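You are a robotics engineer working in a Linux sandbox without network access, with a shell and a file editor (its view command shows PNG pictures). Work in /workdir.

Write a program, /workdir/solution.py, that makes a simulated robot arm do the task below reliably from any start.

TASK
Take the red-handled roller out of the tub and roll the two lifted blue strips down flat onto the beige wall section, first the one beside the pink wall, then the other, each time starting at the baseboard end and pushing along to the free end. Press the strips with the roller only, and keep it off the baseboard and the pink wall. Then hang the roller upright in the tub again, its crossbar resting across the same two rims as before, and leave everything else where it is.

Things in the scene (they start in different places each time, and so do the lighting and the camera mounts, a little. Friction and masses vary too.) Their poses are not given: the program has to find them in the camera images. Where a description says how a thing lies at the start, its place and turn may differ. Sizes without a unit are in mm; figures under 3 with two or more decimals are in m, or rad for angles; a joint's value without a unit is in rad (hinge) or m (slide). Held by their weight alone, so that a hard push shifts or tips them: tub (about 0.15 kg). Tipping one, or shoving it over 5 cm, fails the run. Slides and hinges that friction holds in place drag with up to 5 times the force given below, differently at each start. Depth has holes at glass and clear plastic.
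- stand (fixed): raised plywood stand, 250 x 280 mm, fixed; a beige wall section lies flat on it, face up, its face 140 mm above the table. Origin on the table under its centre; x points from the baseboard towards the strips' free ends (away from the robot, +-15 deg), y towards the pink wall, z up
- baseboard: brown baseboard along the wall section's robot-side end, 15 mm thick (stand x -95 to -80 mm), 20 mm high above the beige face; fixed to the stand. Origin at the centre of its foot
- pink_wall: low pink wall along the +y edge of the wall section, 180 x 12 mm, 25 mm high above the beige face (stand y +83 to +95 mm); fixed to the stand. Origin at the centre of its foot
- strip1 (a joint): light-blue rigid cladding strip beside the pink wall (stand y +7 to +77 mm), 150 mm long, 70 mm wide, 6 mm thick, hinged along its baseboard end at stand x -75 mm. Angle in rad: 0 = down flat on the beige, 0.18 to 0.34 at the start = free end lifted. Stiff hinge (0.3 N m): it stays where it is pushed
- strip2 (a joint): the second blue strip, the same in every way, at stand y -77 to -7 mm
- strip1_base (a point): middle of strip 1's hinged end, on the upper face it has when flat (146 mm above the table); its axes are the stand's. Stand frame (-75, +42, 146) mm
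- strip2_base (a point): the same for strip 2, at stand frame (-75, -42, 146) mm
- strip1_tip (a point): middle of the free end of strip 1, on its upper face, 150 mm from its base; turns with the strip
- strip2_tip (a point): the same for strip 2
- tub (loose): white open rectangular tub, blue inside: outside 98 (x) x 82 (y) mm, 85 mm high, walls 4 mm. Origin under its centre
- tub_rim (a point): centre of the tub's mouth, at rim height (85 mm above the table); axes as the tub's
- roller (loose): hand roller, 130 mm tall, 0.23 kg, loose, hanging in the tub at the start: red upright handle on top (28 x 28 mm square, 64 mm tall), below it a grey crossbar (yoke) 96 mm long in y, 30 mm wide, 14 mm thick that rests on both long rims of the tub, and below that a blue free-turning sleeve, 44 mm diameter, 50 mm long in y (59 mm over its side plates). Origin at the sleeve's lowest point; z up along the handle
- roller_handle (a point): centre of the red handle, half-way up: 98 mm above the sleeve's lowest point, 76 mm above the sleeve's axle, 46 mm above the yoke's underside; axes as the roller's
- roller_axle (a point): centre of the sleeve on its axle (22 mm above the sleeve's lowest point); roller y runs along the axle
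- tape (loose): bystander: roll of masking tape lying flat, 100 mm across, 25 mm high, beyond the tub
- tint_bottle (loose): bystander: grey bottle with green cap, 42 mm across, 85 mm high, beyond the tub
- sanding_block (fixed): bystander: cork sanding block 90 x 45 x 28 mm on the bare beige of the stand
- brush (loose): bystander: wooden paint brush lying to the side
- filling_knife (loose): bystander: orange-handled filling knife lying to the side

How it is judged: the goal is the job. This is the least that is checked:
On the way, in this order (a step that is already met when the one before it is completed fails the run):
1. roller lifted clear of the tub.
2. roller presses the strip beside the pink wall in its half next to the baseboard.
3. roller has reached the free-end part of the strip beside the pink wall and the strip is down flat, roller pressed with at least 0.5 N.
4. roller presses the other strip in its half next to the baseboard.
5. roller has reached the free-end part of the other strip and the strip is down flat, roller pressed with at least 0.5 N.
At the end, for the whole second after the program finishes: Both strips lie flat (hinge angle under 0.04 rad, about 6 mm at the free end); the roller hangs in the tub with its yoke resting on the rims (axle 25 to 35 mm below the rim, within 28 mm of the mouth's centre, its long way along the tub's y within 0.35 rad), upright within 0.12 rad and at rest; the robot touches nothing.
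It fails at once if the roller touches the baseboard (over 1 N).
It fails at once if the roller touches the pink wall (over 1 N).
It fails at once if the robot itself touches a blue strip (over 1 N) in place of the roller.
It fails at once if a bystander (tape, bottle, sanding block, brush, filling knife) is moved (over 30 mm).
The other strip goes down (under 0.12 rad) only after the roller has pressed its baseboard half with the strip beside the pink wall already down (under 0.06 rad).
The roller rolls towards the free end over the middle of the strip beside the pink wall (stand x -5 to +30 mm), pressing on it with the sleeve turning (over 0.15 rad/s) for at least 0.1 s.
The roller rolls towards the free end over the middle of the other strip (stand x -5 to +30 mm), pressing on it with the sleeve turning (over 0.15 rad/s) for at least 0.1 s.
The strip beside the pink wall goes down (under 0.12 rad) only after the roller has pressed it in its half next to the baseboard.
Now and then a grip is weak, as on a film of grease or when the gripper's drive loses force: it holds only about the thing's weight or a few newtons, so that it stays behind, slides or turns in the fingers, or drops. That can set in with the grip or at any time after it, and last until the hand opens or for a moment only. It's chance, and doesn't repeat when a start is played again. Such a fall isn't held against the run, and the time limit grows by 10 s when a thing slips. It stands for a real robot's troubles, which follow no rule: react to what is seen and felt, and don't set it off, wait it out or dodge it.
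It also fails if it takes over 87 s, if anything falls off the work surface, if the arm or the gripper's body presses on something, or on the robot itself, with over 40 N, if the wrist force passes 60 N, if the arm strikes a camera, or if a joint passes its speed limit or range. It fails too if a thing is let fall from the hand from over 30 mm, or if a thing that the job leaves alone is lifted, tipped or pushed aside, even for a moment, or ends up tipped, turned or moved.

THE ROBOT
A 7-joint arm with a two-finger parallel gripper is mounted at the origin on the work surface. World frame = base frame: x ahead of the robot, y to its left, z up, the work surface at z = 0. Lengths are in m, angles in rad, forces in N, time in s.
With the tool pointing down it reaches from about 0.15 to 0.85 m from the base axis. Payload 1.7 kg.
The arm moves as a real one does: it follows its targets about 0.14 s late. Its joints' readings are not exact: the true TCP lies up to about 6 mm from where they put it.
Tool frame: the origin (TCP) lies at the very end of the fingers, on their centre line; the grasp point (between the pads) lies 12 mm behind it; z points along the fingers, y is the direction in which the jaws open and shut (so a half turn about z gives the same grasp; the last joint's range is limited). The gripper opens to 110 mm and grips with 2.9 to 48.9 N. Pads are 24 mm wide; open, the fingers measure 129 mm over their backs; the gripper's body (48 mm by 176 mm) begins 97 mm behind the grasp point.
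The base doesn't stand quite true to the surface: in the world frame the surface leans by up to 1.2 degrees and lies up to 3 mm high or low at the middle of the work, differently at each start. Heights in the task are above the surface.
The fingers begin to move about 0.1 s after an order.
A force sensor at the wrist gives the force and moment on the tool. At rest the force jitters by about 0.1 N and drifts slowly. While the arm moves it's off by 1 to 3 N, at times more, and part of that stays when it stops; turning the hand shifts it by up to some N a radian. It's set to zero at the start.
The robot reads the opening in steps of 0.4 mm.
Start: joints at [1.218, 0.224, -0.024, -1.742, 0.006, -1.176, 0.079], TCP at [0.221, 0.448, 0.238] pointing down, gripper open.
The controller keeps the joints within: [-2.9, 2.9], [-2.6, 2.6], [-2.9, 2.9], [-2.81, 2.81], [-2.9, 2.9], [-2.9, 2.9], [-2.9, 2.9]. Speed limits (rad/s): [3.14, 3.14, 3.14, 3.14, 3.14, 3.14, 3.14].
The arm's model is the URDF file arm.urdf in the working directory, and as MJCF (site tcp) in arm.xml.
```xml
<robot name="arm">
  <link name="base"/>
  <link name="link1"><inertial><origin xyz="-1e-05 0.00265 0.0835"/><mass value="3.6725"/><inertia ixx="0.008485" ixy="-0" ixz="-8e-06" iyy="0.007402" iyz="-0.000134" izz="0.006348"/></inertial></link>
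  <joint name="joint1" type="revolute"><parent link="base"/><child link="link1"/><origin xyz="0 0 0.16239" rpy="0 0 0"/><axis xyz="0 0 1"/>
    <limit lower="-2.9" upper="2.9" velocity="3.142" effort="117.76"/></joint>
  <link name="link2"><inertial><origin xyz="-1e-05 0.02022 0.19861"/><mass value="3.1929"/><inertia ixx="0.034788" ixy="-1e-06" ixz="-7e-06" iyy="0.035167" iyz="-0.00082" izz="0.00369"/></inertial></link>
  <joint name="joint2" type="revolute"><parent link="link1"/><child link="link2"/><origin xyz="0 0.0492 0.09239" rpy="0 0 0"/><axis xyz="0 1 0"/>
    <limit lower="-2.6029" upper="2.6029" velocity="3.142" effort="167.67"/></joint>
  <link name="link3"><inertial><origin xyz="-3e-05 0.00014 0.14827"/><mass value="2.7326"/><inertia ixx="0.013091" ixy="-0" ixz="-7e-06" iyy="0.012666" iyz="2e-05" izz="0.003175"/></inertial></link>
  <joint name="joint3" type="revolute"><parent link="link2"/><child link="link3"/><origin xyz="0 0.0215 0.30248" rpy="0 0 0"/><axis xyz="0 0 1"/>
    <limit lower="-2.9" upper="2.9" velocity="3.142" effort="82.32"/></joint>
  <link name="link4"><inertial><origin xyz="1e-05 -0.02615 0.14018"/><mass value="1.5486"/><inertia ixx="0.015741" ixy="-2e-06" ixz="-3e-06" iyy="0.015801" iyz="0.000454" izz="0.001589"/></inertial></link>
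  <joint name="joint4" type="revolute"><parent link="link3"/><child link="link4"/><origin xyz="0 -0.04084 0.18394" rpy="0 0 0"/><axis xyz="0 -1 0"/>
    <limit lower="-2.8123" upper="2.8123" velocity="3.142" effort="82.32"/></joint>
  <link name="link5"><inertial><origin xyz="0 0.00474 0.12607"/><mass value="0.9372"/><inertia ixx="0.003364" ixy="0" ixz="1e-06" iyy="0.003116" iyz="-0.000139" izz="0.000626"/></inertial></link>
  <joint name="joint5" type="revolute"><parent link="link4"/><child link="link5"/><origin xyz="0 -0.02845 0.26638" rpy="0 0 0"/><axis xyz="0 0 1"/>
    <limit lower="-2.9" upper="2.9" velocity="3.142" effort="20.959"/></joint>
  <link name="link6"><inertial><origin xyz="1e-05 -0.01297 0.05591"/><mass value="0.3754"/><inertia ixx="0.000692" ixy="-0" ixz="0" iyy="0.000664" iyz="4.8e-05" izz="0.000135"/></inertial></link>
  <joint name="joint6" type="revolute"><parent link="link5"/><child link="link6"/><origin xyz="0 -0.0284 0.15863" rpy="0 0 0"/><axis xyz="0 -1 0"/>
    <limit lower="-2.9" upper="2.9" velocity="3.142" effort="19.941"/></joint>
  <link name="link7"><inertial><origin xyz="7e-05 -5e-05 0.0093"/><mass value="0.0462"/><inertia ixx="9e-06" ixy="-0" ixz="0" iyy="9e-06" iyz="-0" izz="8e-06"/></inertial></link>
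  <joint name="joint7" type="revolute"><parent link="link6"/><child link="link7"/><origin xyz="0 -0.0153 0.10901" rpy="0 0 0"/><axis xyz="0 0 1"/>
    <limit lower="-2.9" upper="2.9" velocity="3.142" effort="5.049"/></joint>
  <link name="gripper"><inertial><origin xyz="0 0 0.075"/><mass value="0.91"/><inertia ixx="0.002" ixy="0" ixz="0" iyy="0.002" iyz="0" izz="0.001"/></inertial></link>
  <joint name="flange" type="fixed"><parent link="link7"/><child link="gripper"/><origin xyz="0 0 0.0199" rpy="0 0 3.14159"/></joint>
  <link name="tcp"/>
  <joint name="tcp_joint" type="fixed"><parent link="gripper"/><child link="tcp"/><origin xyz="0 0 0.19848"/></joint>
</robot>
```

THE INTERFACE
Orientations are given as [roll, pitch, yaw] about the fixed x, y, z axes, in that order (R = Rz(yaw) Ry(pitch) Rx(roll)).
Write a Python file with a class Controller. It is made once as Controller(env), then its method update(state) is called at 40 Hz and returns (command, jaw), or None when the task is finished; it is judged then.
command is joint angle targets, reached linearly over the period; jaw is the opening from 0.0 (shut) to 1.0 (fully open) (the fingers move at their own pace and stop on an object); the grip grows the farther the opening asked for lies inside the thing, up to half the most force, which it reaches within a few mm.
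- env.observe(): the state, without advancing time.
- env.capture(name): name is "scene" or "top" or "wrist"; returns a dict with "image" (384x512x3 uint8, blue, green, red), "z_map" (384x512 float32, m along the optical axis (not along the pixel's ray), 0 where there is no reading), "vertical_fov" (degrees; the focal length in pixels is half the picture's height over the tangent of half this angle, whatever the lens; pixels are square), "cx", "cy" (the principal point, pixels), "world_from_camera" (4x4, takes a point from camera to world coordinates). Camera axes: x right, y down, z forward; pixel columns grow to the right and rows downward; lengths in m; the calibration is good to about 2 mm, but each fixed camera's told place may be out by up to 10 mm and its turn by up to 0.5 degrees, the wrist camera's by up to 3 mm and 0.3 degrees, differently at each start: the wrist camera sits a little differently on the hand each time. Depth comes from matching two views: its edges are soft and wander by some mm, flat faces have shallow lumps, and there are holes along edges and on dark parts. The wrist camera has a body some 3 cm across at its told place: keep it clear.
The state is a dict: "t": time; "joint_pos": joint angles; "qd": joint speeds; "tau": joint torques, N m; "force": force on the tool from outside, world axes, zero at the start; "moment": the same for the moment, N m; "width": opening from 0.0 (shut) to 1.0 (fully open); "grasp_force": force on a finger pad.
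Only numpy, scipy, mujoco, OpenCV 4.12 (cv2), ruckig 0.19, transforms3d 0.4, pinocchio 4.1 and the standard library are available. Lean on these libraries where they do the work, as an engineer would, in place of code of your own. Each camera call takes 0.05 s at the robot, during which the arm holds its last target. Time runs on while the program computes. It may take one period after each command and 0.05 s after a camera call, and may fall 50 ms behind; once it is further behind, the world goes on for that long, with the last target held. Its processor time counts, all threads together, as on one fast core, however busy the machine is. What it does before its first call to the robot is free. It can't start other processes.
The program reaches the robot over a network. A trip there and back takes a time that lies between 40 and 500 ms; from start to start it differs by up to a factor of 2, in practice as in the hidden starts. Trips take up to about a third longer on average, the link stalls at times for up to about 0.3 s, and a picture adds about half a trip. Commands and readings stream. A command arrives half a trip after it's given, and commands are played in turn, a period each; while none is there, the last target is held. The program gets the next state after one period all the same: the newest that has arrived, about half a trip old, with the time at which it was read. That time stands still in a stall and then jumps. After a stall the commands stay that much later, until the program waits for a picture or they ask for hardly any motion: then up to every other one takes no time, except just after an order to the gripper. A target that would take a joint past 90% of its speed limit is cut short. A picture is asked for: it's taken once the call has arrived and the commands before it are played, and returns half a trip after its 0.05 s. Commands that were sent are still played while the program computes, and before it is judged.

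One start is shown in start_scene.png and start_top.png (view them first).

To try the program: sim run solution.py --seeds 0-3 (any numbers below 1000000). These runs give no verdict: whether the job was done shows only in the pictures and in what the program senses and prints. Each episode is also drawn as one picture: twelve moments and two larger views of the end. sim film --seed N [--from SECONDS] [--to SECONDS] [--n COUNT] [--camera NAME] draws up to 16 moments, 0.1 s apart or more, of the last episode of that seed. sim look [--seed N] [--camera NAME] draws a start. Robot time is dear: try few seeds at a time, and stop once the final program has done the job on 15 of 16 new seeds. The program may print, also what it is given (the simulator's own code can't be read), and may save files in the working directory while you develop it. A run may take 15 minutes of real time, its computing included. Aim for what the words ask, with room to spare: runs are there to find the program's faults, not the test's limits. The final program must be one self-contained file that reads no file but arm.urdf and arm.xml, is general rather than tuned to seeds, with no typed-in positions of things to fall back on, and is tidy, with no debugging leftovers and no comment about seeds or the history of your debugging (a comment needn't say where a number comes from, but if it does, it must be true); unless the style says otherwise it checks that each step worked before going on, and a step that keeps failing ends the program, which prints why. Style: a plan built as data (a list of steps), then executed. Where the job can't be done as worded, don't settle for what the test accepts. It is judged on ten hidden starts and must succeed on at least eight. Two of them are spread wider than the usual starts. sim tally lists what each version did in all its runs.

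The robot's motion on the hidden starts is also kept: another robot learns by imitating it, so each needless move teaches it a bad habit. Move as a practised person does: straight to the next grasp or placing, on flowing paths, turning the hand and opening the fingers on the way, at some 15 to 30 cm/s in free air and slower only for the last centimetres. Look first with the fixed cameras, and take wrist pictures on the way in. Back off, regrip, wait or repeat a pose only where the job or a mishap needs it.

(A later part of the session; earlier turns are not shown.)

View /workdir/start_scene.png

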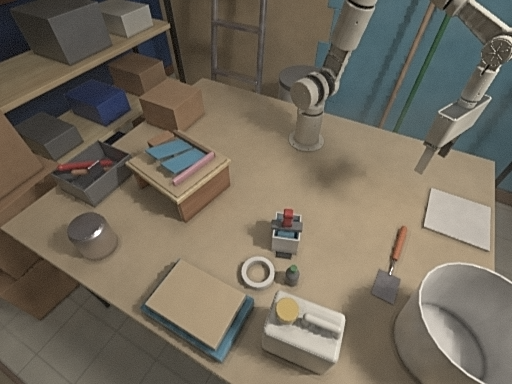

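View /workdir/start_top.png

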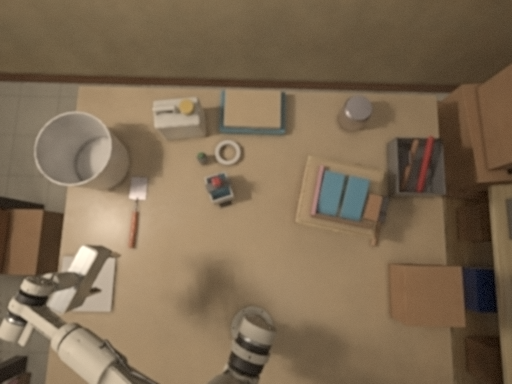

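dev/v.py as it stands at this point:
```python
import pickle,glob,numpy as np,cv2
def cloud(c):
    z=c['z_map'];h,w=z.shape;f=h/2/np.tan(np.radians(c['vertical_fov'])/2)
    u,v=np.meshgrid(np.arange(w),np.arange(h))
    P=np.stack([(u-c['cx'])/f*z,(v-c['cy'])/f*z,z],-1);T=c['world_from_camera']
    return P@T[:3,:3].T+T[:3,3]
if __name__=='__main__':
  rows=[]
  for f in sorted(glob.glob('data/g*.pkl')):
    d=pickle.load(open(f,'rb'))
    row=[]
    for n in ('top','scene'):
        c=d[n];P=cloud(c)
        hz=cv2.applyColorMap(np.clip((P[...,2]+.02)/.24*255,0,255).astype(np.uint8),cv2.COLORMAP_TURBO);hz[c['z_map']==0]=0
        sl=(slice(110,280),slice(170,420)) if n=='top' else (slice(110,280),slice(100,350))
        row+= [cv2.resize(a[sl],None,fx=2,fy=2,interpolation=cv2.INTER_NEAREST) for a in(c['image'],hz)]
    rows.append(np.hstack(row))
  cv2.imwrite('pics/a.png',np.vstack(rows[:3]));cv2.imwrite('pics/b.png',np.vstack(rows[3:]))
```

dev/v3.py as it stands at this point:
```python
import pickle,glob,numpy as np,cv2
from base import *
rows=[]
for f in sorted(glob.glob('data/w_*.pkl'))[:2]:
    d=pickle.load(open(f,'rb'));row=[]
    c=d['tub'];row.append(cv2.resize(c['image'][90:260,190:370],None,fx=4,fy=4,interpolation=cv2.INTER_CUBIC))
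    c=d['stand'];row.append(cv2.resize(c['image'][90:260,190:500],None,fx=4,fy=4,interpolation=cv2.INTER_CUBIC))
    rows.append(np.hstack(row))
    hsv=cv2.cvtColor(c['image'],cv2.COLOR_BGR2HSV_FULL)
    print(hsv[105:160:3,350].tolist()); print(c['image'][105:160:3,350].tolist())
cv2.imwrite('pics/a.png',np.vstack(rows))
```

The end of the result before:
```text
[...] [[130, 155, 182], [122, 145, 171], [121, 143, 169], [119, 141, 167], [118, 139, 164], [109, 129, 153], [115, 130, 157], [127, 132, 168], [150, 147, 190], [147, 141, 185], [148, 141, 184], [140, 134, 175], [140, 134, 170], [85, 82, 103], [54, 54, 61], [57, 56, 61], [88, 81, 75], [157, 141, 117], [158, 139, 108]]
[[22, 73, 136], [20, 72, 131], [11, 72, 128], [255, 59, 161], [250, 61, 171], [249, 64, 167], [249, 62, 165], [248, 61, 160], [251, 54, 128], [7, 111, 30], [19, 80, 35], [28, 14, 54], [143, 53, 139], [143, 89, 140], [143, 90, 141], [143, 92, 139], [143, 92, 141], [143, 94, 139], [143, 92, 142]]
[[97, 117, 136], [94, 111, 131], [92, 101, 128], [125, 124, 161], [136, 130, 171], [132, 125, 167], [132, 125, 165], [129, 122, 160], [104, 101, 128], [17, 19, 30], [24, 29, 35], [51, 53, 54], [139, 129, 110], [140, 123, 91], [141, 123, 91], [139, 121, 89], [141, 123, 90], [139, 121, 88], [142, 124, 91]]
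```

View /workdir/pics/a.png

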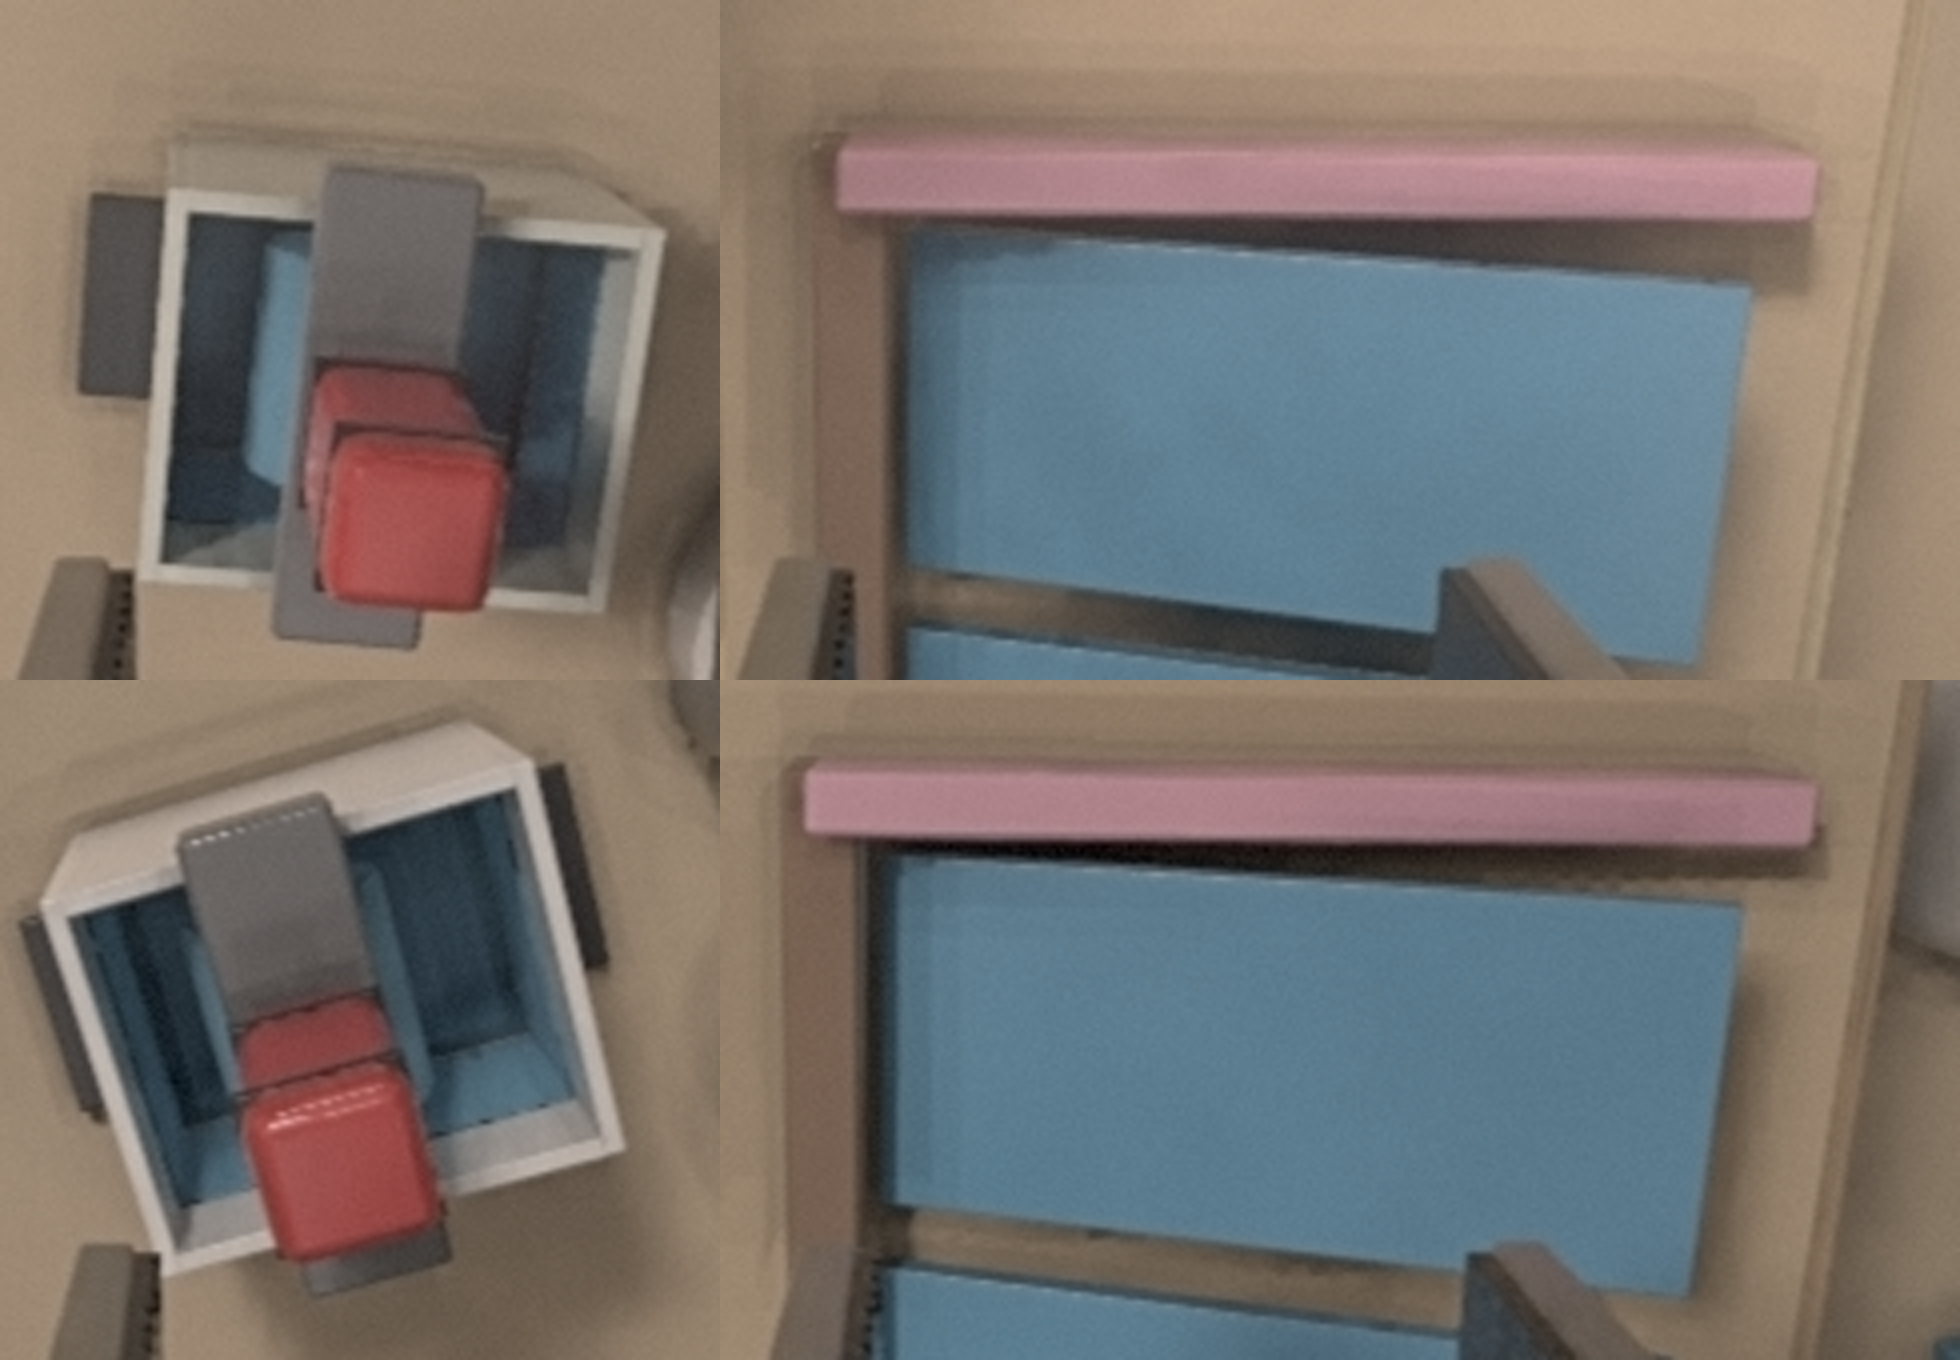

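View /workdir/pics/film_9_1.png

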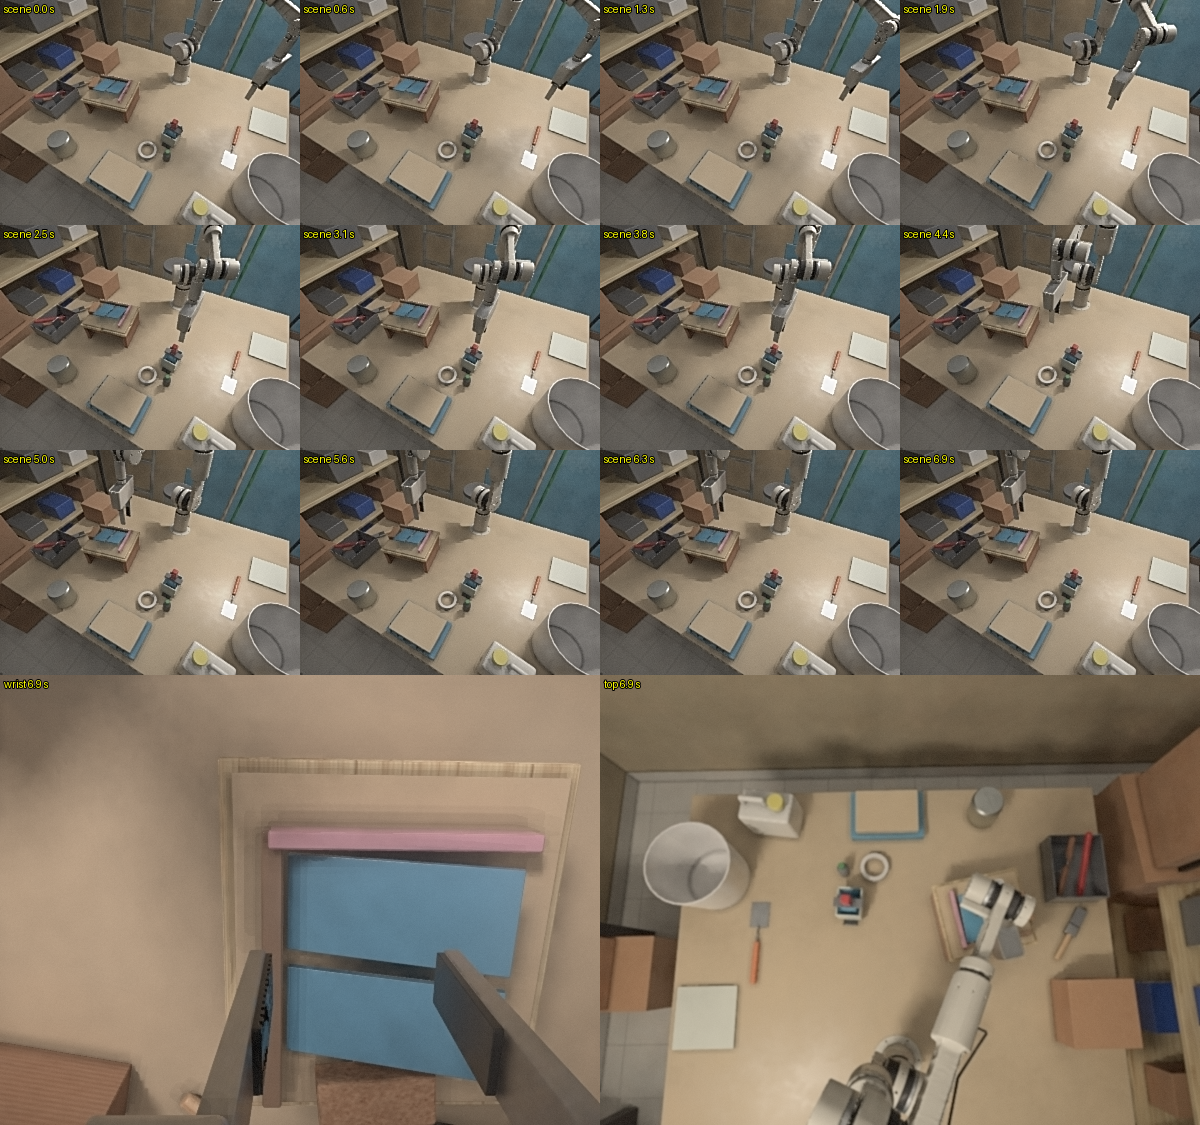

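```bash
cd /workdir; cat > dev/p0.py <<'E'
"""Roll two lifted cladding strips flat with a hand roller, then hang the roller back in its tub."""
import itertools
from dataclasses import dataclass

import cv2
import mujoco
import numpy as np
import ruckig
from scipy.interpolate import BSpline
from scipy.optimize import least_squares
from scipy.spatial.transform import Rotation

DT = 0.025
UP = np.array([0.0, 0.0, 1.0])
JAW_SPAN = 0.110


def box(x, y, z):
    """A box from its three ranges in mm, as (centre, half size) in m."""
    ranges = np.array([x, y, z]) / 1000
    return ranges.mean(1), np.ptp(ranges, axis=1) / 2


# The roller's frame has its origin at the sleeve's lowest point.
HANDLE = box((-14, 14), (-14, 14), (66, 130))
YOKE = box((-15, 15), (-48, 48), (52, 66))
HANDLE_WIDTH, ROLLER_HEIGHT, YOKE_UNDERSIDE, YOKE_TOP = 0.028, 0.130, 0.052, 0.066
SLEEVE_RADIUS, SLEEVE_HALF_LENGTH = 0.022, 0.0295
# The tub's frame has its origin at the centre of its mouth.
TUB_HEIGHT = 0.085
TUB_WALLS = [box((-49, 49), (37, 41), (-85, 0)), box((-49, 49), (-41, -37), (-85, 0)),
             box((45, 49), (-41, 41), (-85, 0)), box((-49, -45), (-41, 41), (-85, 0))]
# The stand's frame has its origin at the height of a flat strip's upper face.
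STAND_HEIGHT, FACE_Z = 0.146, -0.006
PINK_WALL = box((-90, 90), (83, 95), (-6, 19))
STRIP = box((0, 150), (-35, 35), (-6, 0))
HINGE_X, STRIP_Y = -0.075, (0.042, -0.042)


class Failure(Exception):
    """A step cannot be completed."""


# ---------------------------------------------------------------- geometry

@dataclass(frozen=True)
class Pose:
    p: np.ndarray
    R: np.ndarray

    @staticmethod
    def of(p=(0, 0, 0), turn=(0, 0, 0)):
        return Pose(np.array(p, float), Rotation.from_rotvec(turn).as_matrix())

    def __mul__(self, other):
        return Pose(self.p + self.R @ other.p, self.R @ other.R)

    def inv(self):
        return Pose(-self.R.T @ self.p, self.R.T)

    def to_world(self, points):
        return np.asarray(points) @ self.R.T + self.p

    def to_local(self, points):
        return (np.asarray(points) - self.p) @ self.R

    def raised(self, dz):
        return Pose(self.p + dz * UP, self.R)

    @property
    def yaw(self):
        return np.arctan2(self.R[1, 0], self.R[0, 0])

    @property
    def tilt(self):
        return np.arccos(np.clip(self.R[2, 2], -1, 1))


HALF_TURN = Pose.of(turn=(0, 0, np.pi))


def box_distance(points, shape):
    d = np.abs(points - shape[0]) - shape[1]
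    return np.linalg.norm(np.maximum(d, 0), axis=1) + np.minimum(d.max(1), 0)


def sleeve_distance(points):
    radial = np.hypot(points[:, 0], points[:, 2] - SLEEVE_RADIUS) - SLEEVE_RADIUS
    return np.maximum(radial, np.abs(points[:, 1]) - SLEEVE_HALF_LENGTH)


def roller_distance(points):
    return np.minimum.reduce([box_distance(points, HANDLE), box_distance(points, YOKE),
                              sleeve_distance(points)])


def thin(rows, count):
    return rows[np.linspace(0, len(rows) - 1, count).astype(int)] if len(rows) > count else rows


def fit_plane(points, scale):
    """Robust coefficients of z = a x + b y + c."""
    A = np.c_[points[:, :2], np.ones(len(points))]
    start = [0, 0, np.median(points[:, 2])]
    return least_squares(lambda c: A @ c - points[:, 2], start, jac=lambda c: A,
                         loss="cauchy", f_scale=scale).x


def solve(residuals, size):
    """Robust least squares on residuals in m, starting from zero."""
    return least_squares(lambda x: 1000 * residuals(x), np.zeros(size), loss="soft_l1", f_scale=0.7,
                         x_scale="jac", ftol=1e-3, max_nfev=14).x


# ---------------------------------------------------------------- perception

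class View:
    """One picture: its points in the world frame and its colour masks."""

    def __init__(self, shot):
        self.depth = z = shot["z_map"]
        rows, columns = z.shape
        self.focal = rows / 2 / np.tan(np.radians(shot["vertical_fov"]) / 2)
        self.centre = np.array([shot["cx"], shot["cy"]])
        matrix = np.asarray(shot["world_from_camera"])
        self.camera = Pose(matrix[:3, 3], matrix[:3, :3])
        u = ((np.arange(columns) - shot["cx"]) / self.focal).astype(np.float32)
        v = ((np.arange(rows) - shot["cy"]) / self.focal).astype(np.float32)
        self.points = cv2.transform(cv2.merge([u * z, v[:, None] * z, z]), matrix[:3])
        self.valid = z > 0
        step = cv2.morphologyEx(z, cv2.MORPH_GRADIENT, np.ones((3, 3), np.uint8))
        self.smooth = self.valid & (step < 0.03 * z)

        hsv = cv2.cvtColor(cv2.blur(shot["image"], (3, 3)).astype(np.float32), cv2.COLOR_BGR2HSV)
        hue, saturation, value = cv2.split(hsv)
        self.red = ((hue < 12) | (hue > 340)) & (saturation > 0.36) & (value > 30)
        self.pink = ((hue < 8) | (hue > 310)) & (saturation > 0.1) & (saturation < 0.4) & (value > 70)
        self.blue = (hue > 165) & (hue < 230) & (saturation > 0.12) & (value > 45)

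    def local(self, pose):
        """The picture's points in another frame."""
        inverse = pose.inv()
        return cv2.transform(self.points, np.c_[inverse.R, inverse.p])

    def project(self, points):
        c = self.camera.to_local(points)
        return c[:, :2] / c[:, 2:] * self.focal + self.centre

    def blobs(self, mask, least, join=3):
        """Connected patches of a mask, largest first."""
        joined = cv2.morphologyEx(mask.astype(np.uint8), cv2.MORPH_CLOSE, np.ones((join, join), np.uint8))
        _, labels, stats, _ = cv2.connectedComponentsWithStats(joined)
        area = stats[1:, cv2.CC_STAT_AREA]
        return [labels == i + 1 for i in np.argsort(-area) if area[i] >= least]

    def outline(self, colour, part):
        """Edge pixels of the colour patch that holds a part, except where something nearer hides it."""
        kernel = np.ones((11, 11), np.uint8)
        if not part.any():
            return np.zeros((0, 2))
        patch = colour & (cv2.dilate(part.astype(np.uint8), kernel) > 0)
        patch = cv2.morphologyEx(patch.astype(np.uint8), cv2.MORPH_CLOSE, kernel[:5, :5])
        contours, _ = cv2.findContours(patch, cv2.RETR_EXTERNAL, cv2.CHAIN_APPROX_NONE)
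        u, v = np.vstack(contours)[:, 0].T
        nearest = cv2.erode(np.where(self.valid, self.depth, 9), kernel)
        own = cv2.erode(np.where(part, self.depth, 9), kernel)
        keep = (nearest[v, u] > own[v, u] - 0.012) & (u > 1) & (v > 1)
        keep &= (u < patch.shape[1] - 2) & (v < patch.shape[0] - 2)
        return thin(np.c_[u, v][keep], 150)

    def outline_error(self, pixels, pose, shape):
        """Distances (m) from edge pixels to the silhouette of a box."""
        corners = pose.to_world(shape[0] + shape[1] * list(itertools.product((-1, 1), repeat=3)))
        image = self.project(corners)
        hull = image[cv2.convexHull(image.astype(np.float32), returnPoints=False)[:, 0]]
        sides = np.roll(hull, -1, 0) - hull
        normals = sides[:, ::-1] * [1, -1] / np.linalg.norm(sides, axis=1, keepdims=True)
        outside = (pixels @ normals.T - (hull * normals).sum(1)).max(1) + 0.5
        return outside * self.camera.to_local(corners.mean(0))[2] / self.focal


def table_heights(view):
    """Each pixel's height above the table (NaN beyond the arm's reach), and the table's plane."""
    x, y, z = cv2.split(view.points)
    near = view.valid & (x > 0.1) & (x * x + y * y < 0.9 ** 2)
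    plane = fit_plane(thin(view.points[near & (np.abs(z) < 0.04)], 1500), 0.003)
    return np.where(near, z - plane[0] * x - plane[1] * y - plane[2], np.nan), plane


def spot_stand(view):
    """Rough pose of the stand in a fixed camera's picture, or None."""
    height, plane = table_heights(view)
    raised = (height > 0.125) & (height < 0.225)
    pink = view.points[view.pink & raised][:, :2]
    for blob in view.blobs(view.blue & raised, 200, join=9):
        blue = view.points[blob & view.blue & raised & view.smooth][:, :2]
        if len(blue) < 100:
            continue
        centre, size, degrees = cv2.minAreaRect(blue)
        wall = pink[np.linalg.norm(pink - centre, axis=1) < 0.14] - centre
        if min(size) < 0.12 or max(size) > 0.20 or len(wall) < 15:
            continue
        towards_wall = np.median(wall, axis=0)
        yaws = np.radians(degrees + 90 * np.arange(4))
        yaw = yaws[np.argmax(np.cos(yaws) * towards_wall[1] - np.sin(yaws) * towards_wall[0])]
        return Pose.of([*centre, plane @ [*centre, 1] + STAND_HEIGHT], yaw * UP)
    return None


def hanging_pose(view, top):
    """Rough pose of an upright roller from its handle's top and the direction its yoke runs in."""
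    around = view.points[view.valid & ~view.red] - top
    reach = np.hypot(around[:, 0], around[:, 1])
    around = thin(around[(reach > 0.02) & (reach < 0.048) & (around[:, 2] < -0.04)], 1000)
    if len(around) < 30:
        return None
    yaws = np.radians(np.arange(-90, 90, 3))
    on_yoke = np.abs(np.outer(np.cos(yaws), around[:, 0]) + np.outer(np.sin(yaws), around[:, 1])) < 0.015
    height = np.clip(around[:, 2] + ROLLER_HEIGHT - YOKE_TOP, -0.025, 0.003)
    yaw = yaws[np.argmax(on_yoke @ (height - height.mean()))]
    return Pose.of(top - ROLLER_HEIGHT * UP, yaw * UP)


def spot_roller(view):
    """Rough pose of the hanging roller in a fixed camera's picture, or None."""
    height, plane = table_heights(view)
    red = view.red & (height > 0.115) & (height < 0.19)
    for blob in view.blobs(red, 10):
        points = view.points[blob & red]
        if np.percentile(height[blob & red], 90) < 0.14 or np.ptp(points[:, :2], axis=0).max() > 0.07:
            continue
        centre = np.median(points[:, :2], axis=0)
        around = height[np.hypot(view.points[..., 0] - centre[0], view.points[..., 1] - centre[1]) < 0.055]
        if np.mean((around > 0.05) & (around < 0.115)) > 0.25:
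            top = plane @ [*centre, 1] + TUB_HEIGHT - YOKE_UNDERSIDE + ROLLER_HEIGHT
            return hanging_pose(view, np.r_[centre, top])
    return None


def fit_roller(view, guess, usable, stiffness):
    """Refine the roller's pose; stiffness (x, y, z, then turns) holds each freedom near the guess."""
    pivot = Pose.of(HANDLE[0])
    pose = guess
    for gate in (0.012, 0.005):
        local = view.local(pose)
        near = usable & (np.abs(local - np.float32([0, 0, 0.065])) < np.float32([0.04, 0.06, 0.08])).all(2)
        handle = near & view.red
        if handle.sum() < 100:
            return None
        outline = view.outline(view.red, handle)
        red = thin(view.points[handle & view.smooth], 200)
        rest = thin(view.points[near & ~view.red & view.smooth], 1500)
        rest = thin(rest[box_distance(pose.to_local(rest), YOKE) < gate], 200)

        def moved(x):
            return pose * pivot * Pose.of(x[:3], x[3:]) * pivot.inv()

        def residuals(x):
            at = moved(x)
            return np.r_[box_distance(at.to_local(red), HANDLE), box_distance(at.to_local(rest), YOKE),
                         view.outline_error(outline, at, HANDLE), stiffness * x]

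        pose = moved(solve(residuals, 6))
    return pose if np.median(np.abs(box_distance(pose.to_local(red), HANDLE))) < 0.003 else None


def fit_tub(view, guess, roller):
    """Refine the place and yaw of the tub's mouth, leaving out what belongs to the roller."""
    local = view.local(guess)
    near = view.valid & (np.abs(local - np.float32([0, 0, -0.01])) < np.float32([0.08, 0.07, 0.016])).all(2)
    points = thin(view.points[near], 1200)
    points = thin(points[roller_distance(roller.to_local(points)) > 0.006], 400)
    if len(points) < 100:
        return None

    def moved(x):
        return guess * Pose.of([x[0], x[1], 0], x[2] * UP)

    def residuals(x):
        p = moved(x).to_local(points)
        return np.maximum(np.abs(p[:, 0]) - 0.047, np.abs(p[:, 1]) - 0.039)

    x = solve(residuals, 3)
    return moved(x) if np.median(np.abs(residuals(x))) < 0.004 else None


def strip_pose(stand, index, angle):
    return stand * Pose.of([HINGE_X, STRIP_Y[index], 0], (0, -angle, 0))


def fit_stand(view, guess, angles, usable):
    """Refine the stand's pose and both hinge angles; None if the picture does not match."""
    stand, angles = guess, np.array(angles)
    for _ in range(2):
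        x, y, z = cv2.split(view.local(stand))
        near = usable & (np.abs(x) < 0.125) & (np.abs(y) < 0.135) & (z > -0.035) & (z < 0.075)
        wall = next(iter(view.blobs(near & view.pink, 400)), None)
        if wall is None:
            return None
        wall &= near
        wall_points = thin(view.points[wall & view.smooth], 120)
        middle = np.median(y[wall]) - PINK_WALL[0][1]
        strips = [near & view.blue & (np.abs(y - middle - side) < 0.04) for side in STRIP_Y]
        bare = (np.abs(y - middle) < 0.07) & (x > 0.09) | (np.abs(x) < 0.1) & (y - middle > 0.105)
        face = thin(view.points[near & view.smooth & bare & ~view.blue & (x < 0.112) & (y - middle < 0.125)], 200)
        if min(len(face), *(s.sum() for s in strips)) < 100:
            return None
        strip_points = [thin(view.points[s & view.smooth], 200) for s in strips]
        strip_outlines = [view.outline(view.blue, s) for s in strips]
        wall_outline = view.outline(view.pink, wall)

        def residuals(v):
            at = stand * Pose.of(v[:3], v[3:6])
            parts = [at.to_local(face)[:, 2] - FACE_Z, box_distance(at.to_local(wall_points), PINK_WALL),
                     view.outline_error(wall_outline, at, PINK_WALL)]
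            for i in range(2):
                strip = strip_pose(at, i, angles[i] + v[6 + i])
                parts += [strip.to_local(strip_points[i])[:, 2], view.outline_error(strip_outlines[i], strip, STRIP)]
            return np.concatenate(parts)

        v = solve(residuals, 8)
        misfit = np.median(np.abs(residuals(v)))
        stand, angles = stand * Pose.of(v[:3], v[3:6]), angles + v[6:]
    return (stand, angles) if misfit < 0.002 and stand.tilt < 0.06 else None
E
cat > dev/ov.py <<'E'
import numpy as np,cv2,itertools
def draw(img,view,pose,shape,col,k=3):
    C=np.array(list(itertools.product((-1,1),repeat=3)));p=(view.project(pose.to_world(shape[0]+shape[1]*C))+.5)*k-.5
    for i in range(8):
        for j in range(i):
            if np.abs(C[i]-C[j]).sum()==2: cv2.line(img,tuple(np.round(p[i]).astype(int)),tuple(np.round(p[j]).astype(int)),col,1)
def big(c,k=3): return cv2.resize(c['image'],None,fx=k,fy=k,interpolation=cv2.INTER_CUBIC)
E
cat > dev/t1.py <<'E'
import pickle,glob,time
from p0 import *
from ov import *
np.set_printoptions(precision=4,suppress=True)
def s(p): return None if p is None else (p.p,np.degrees(Rotation.from_matrix(p.R).as_euler('xyz')).round(1))
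for f in sorted(glob.glob('data/g*.pkl')):
    d=pickle.load(open(f,'rb'))
    for n in('top','scene'):
        t=time.time();v=View(d[n]);print(f[5:7],n,s(spot_stand(v)),s(spot_roller(v)),round(time.time()-t,3))
rows=[]
for f in sorted(glob.glob('data/w_*.pkl')):
    d=pickle.load(open(f,'rb'));v=View(d['top']);S=spot_stand(v);r=spot_roller(v);print(s(S),s(r))
    for n in('tub0','tub'):
        t=time.time();v=View(d[n]);red=v.points[v.red&v.smooth&(np.linalg.norm(v.points-r.to_world(HANDLE[0]),axis=2)<.06)]
        top=np.median(red[red[:,2]>np.percentile(red[:,2],90)-.004],0);g=hanging_pose(v,top)
        R=fit_roller(v,g,v.valid,np.array([0,0,0,.3,.3,0]));T=fit_tub(v,R*Pose.of([0,0,YOKE_UNDERSIDE]),R);print(' roller',s(g),s(R),'tub',s(T.inv()*R),time.time()-t)
    a=big(d['tub']);draw(a,v,R,HANDLE,(0,255,0));draw(a,v,R,YOKE,(0,255,255));[draw(a,v,T,w,(255,0,255)) for w in TUB_WALLS]
    t=time.time();v=View(d['stand']);S,an=fit_stand(v,S,[.26,.26],v.valid);print(' stand',s(S),an,time.time()-t)
    b=big(d['stand']);draw(b,v,S,PINK_WALL,(0,255,0));[draw(b,v,strip_pose(S,i,an[i]),STRIP,(0,255,255)) for i in(0,1)]
    rows.append(np.hstack([a[250:1050,500:1150],b[250:1050,550:]]))
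cv2.imwrite('pics/a.png',np.vstack(rows))
E
OMP_NUM_THREADS=1 python dev/t1.py
```

View /workdir/pics/a.png

```text
Traceback (most recent call last):
  File "/workdir/dev/t1.py", line 9, in <module>
    t=time.time();v=View(d[n]);print(f[5:7],n,s(spot_stand(v)),s(spot_roller(v)),round(time.time()-t,3))
                                                ~~~~~~~~~~^^^
  File "/workdir/dev/p0.py", line 199, in spot_stand
    centre, size, degrees = cv2.minAreaRect(blue)
                            ~~~~~~~~~~~~~~~^^^^^^
cv2.error: OpenCV(4.12.0) /io/opencv/modules/imgproc/src/convhull.cpp:143: error: (-215:Assertion failed) total >= 0 && (depth == CV_32F || depth == CV_32S) in function 'convexHull'
```

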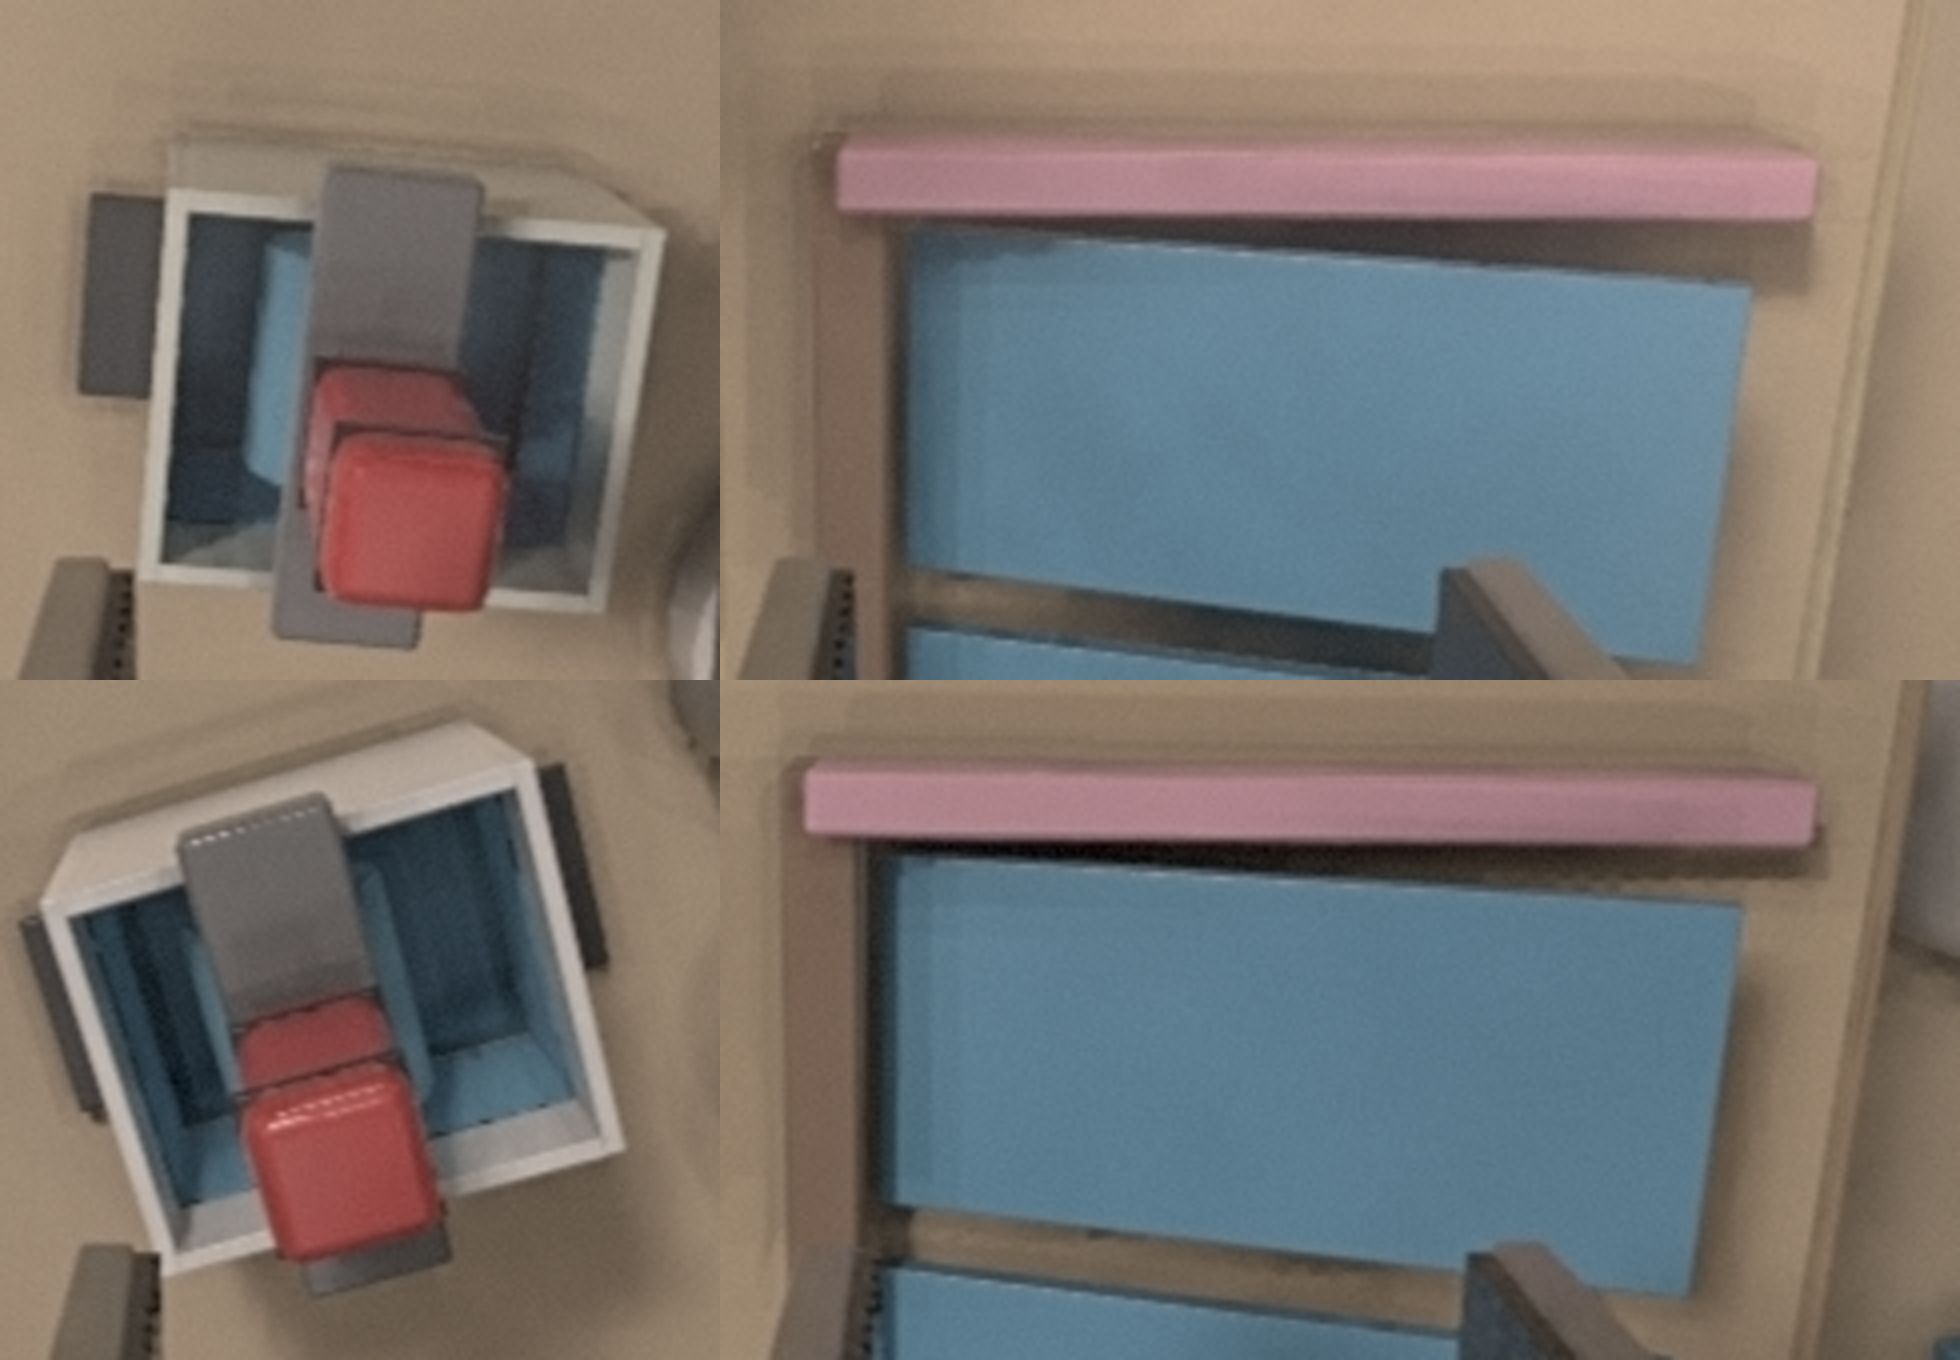

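```bash
cd /workdir; sed -i 's/self.depth = z = shot\["z_map"\]/self.depth = z = np.asarray(shot["z_map"], np.float32)/' dev/p0.py; OMP_NUM_THREADS=1 python dev/t1.py
```

View /workdir/pics/a.png

```text
Traceback (most recent call last):
  File "/workdir/dev/t1.py", line 9, in <module>
    t=time.time();v=View(d[n]);print(f[5:7],n,s(spot_stand(v)),s(spot_roller(v)),round(time.time()-t,3))
                                                ~~~~~~~~~~^^^
  File "/workdir/dev/p0.py", line 199, in spot_stand
    centre, size, degrees = cv2.minAreaRect(blue)
                            ~~~~~~~~~~~~~~~^^^^^^
cv2.error: OpenCV(4.12.0) /io/opencv/modules/imgproc/src/convhull.cpp:143: error: (-215:Assertion failed) total >= 0 && (depth == CV_32F || depth == CV_32S) in function 'convexHull'
```

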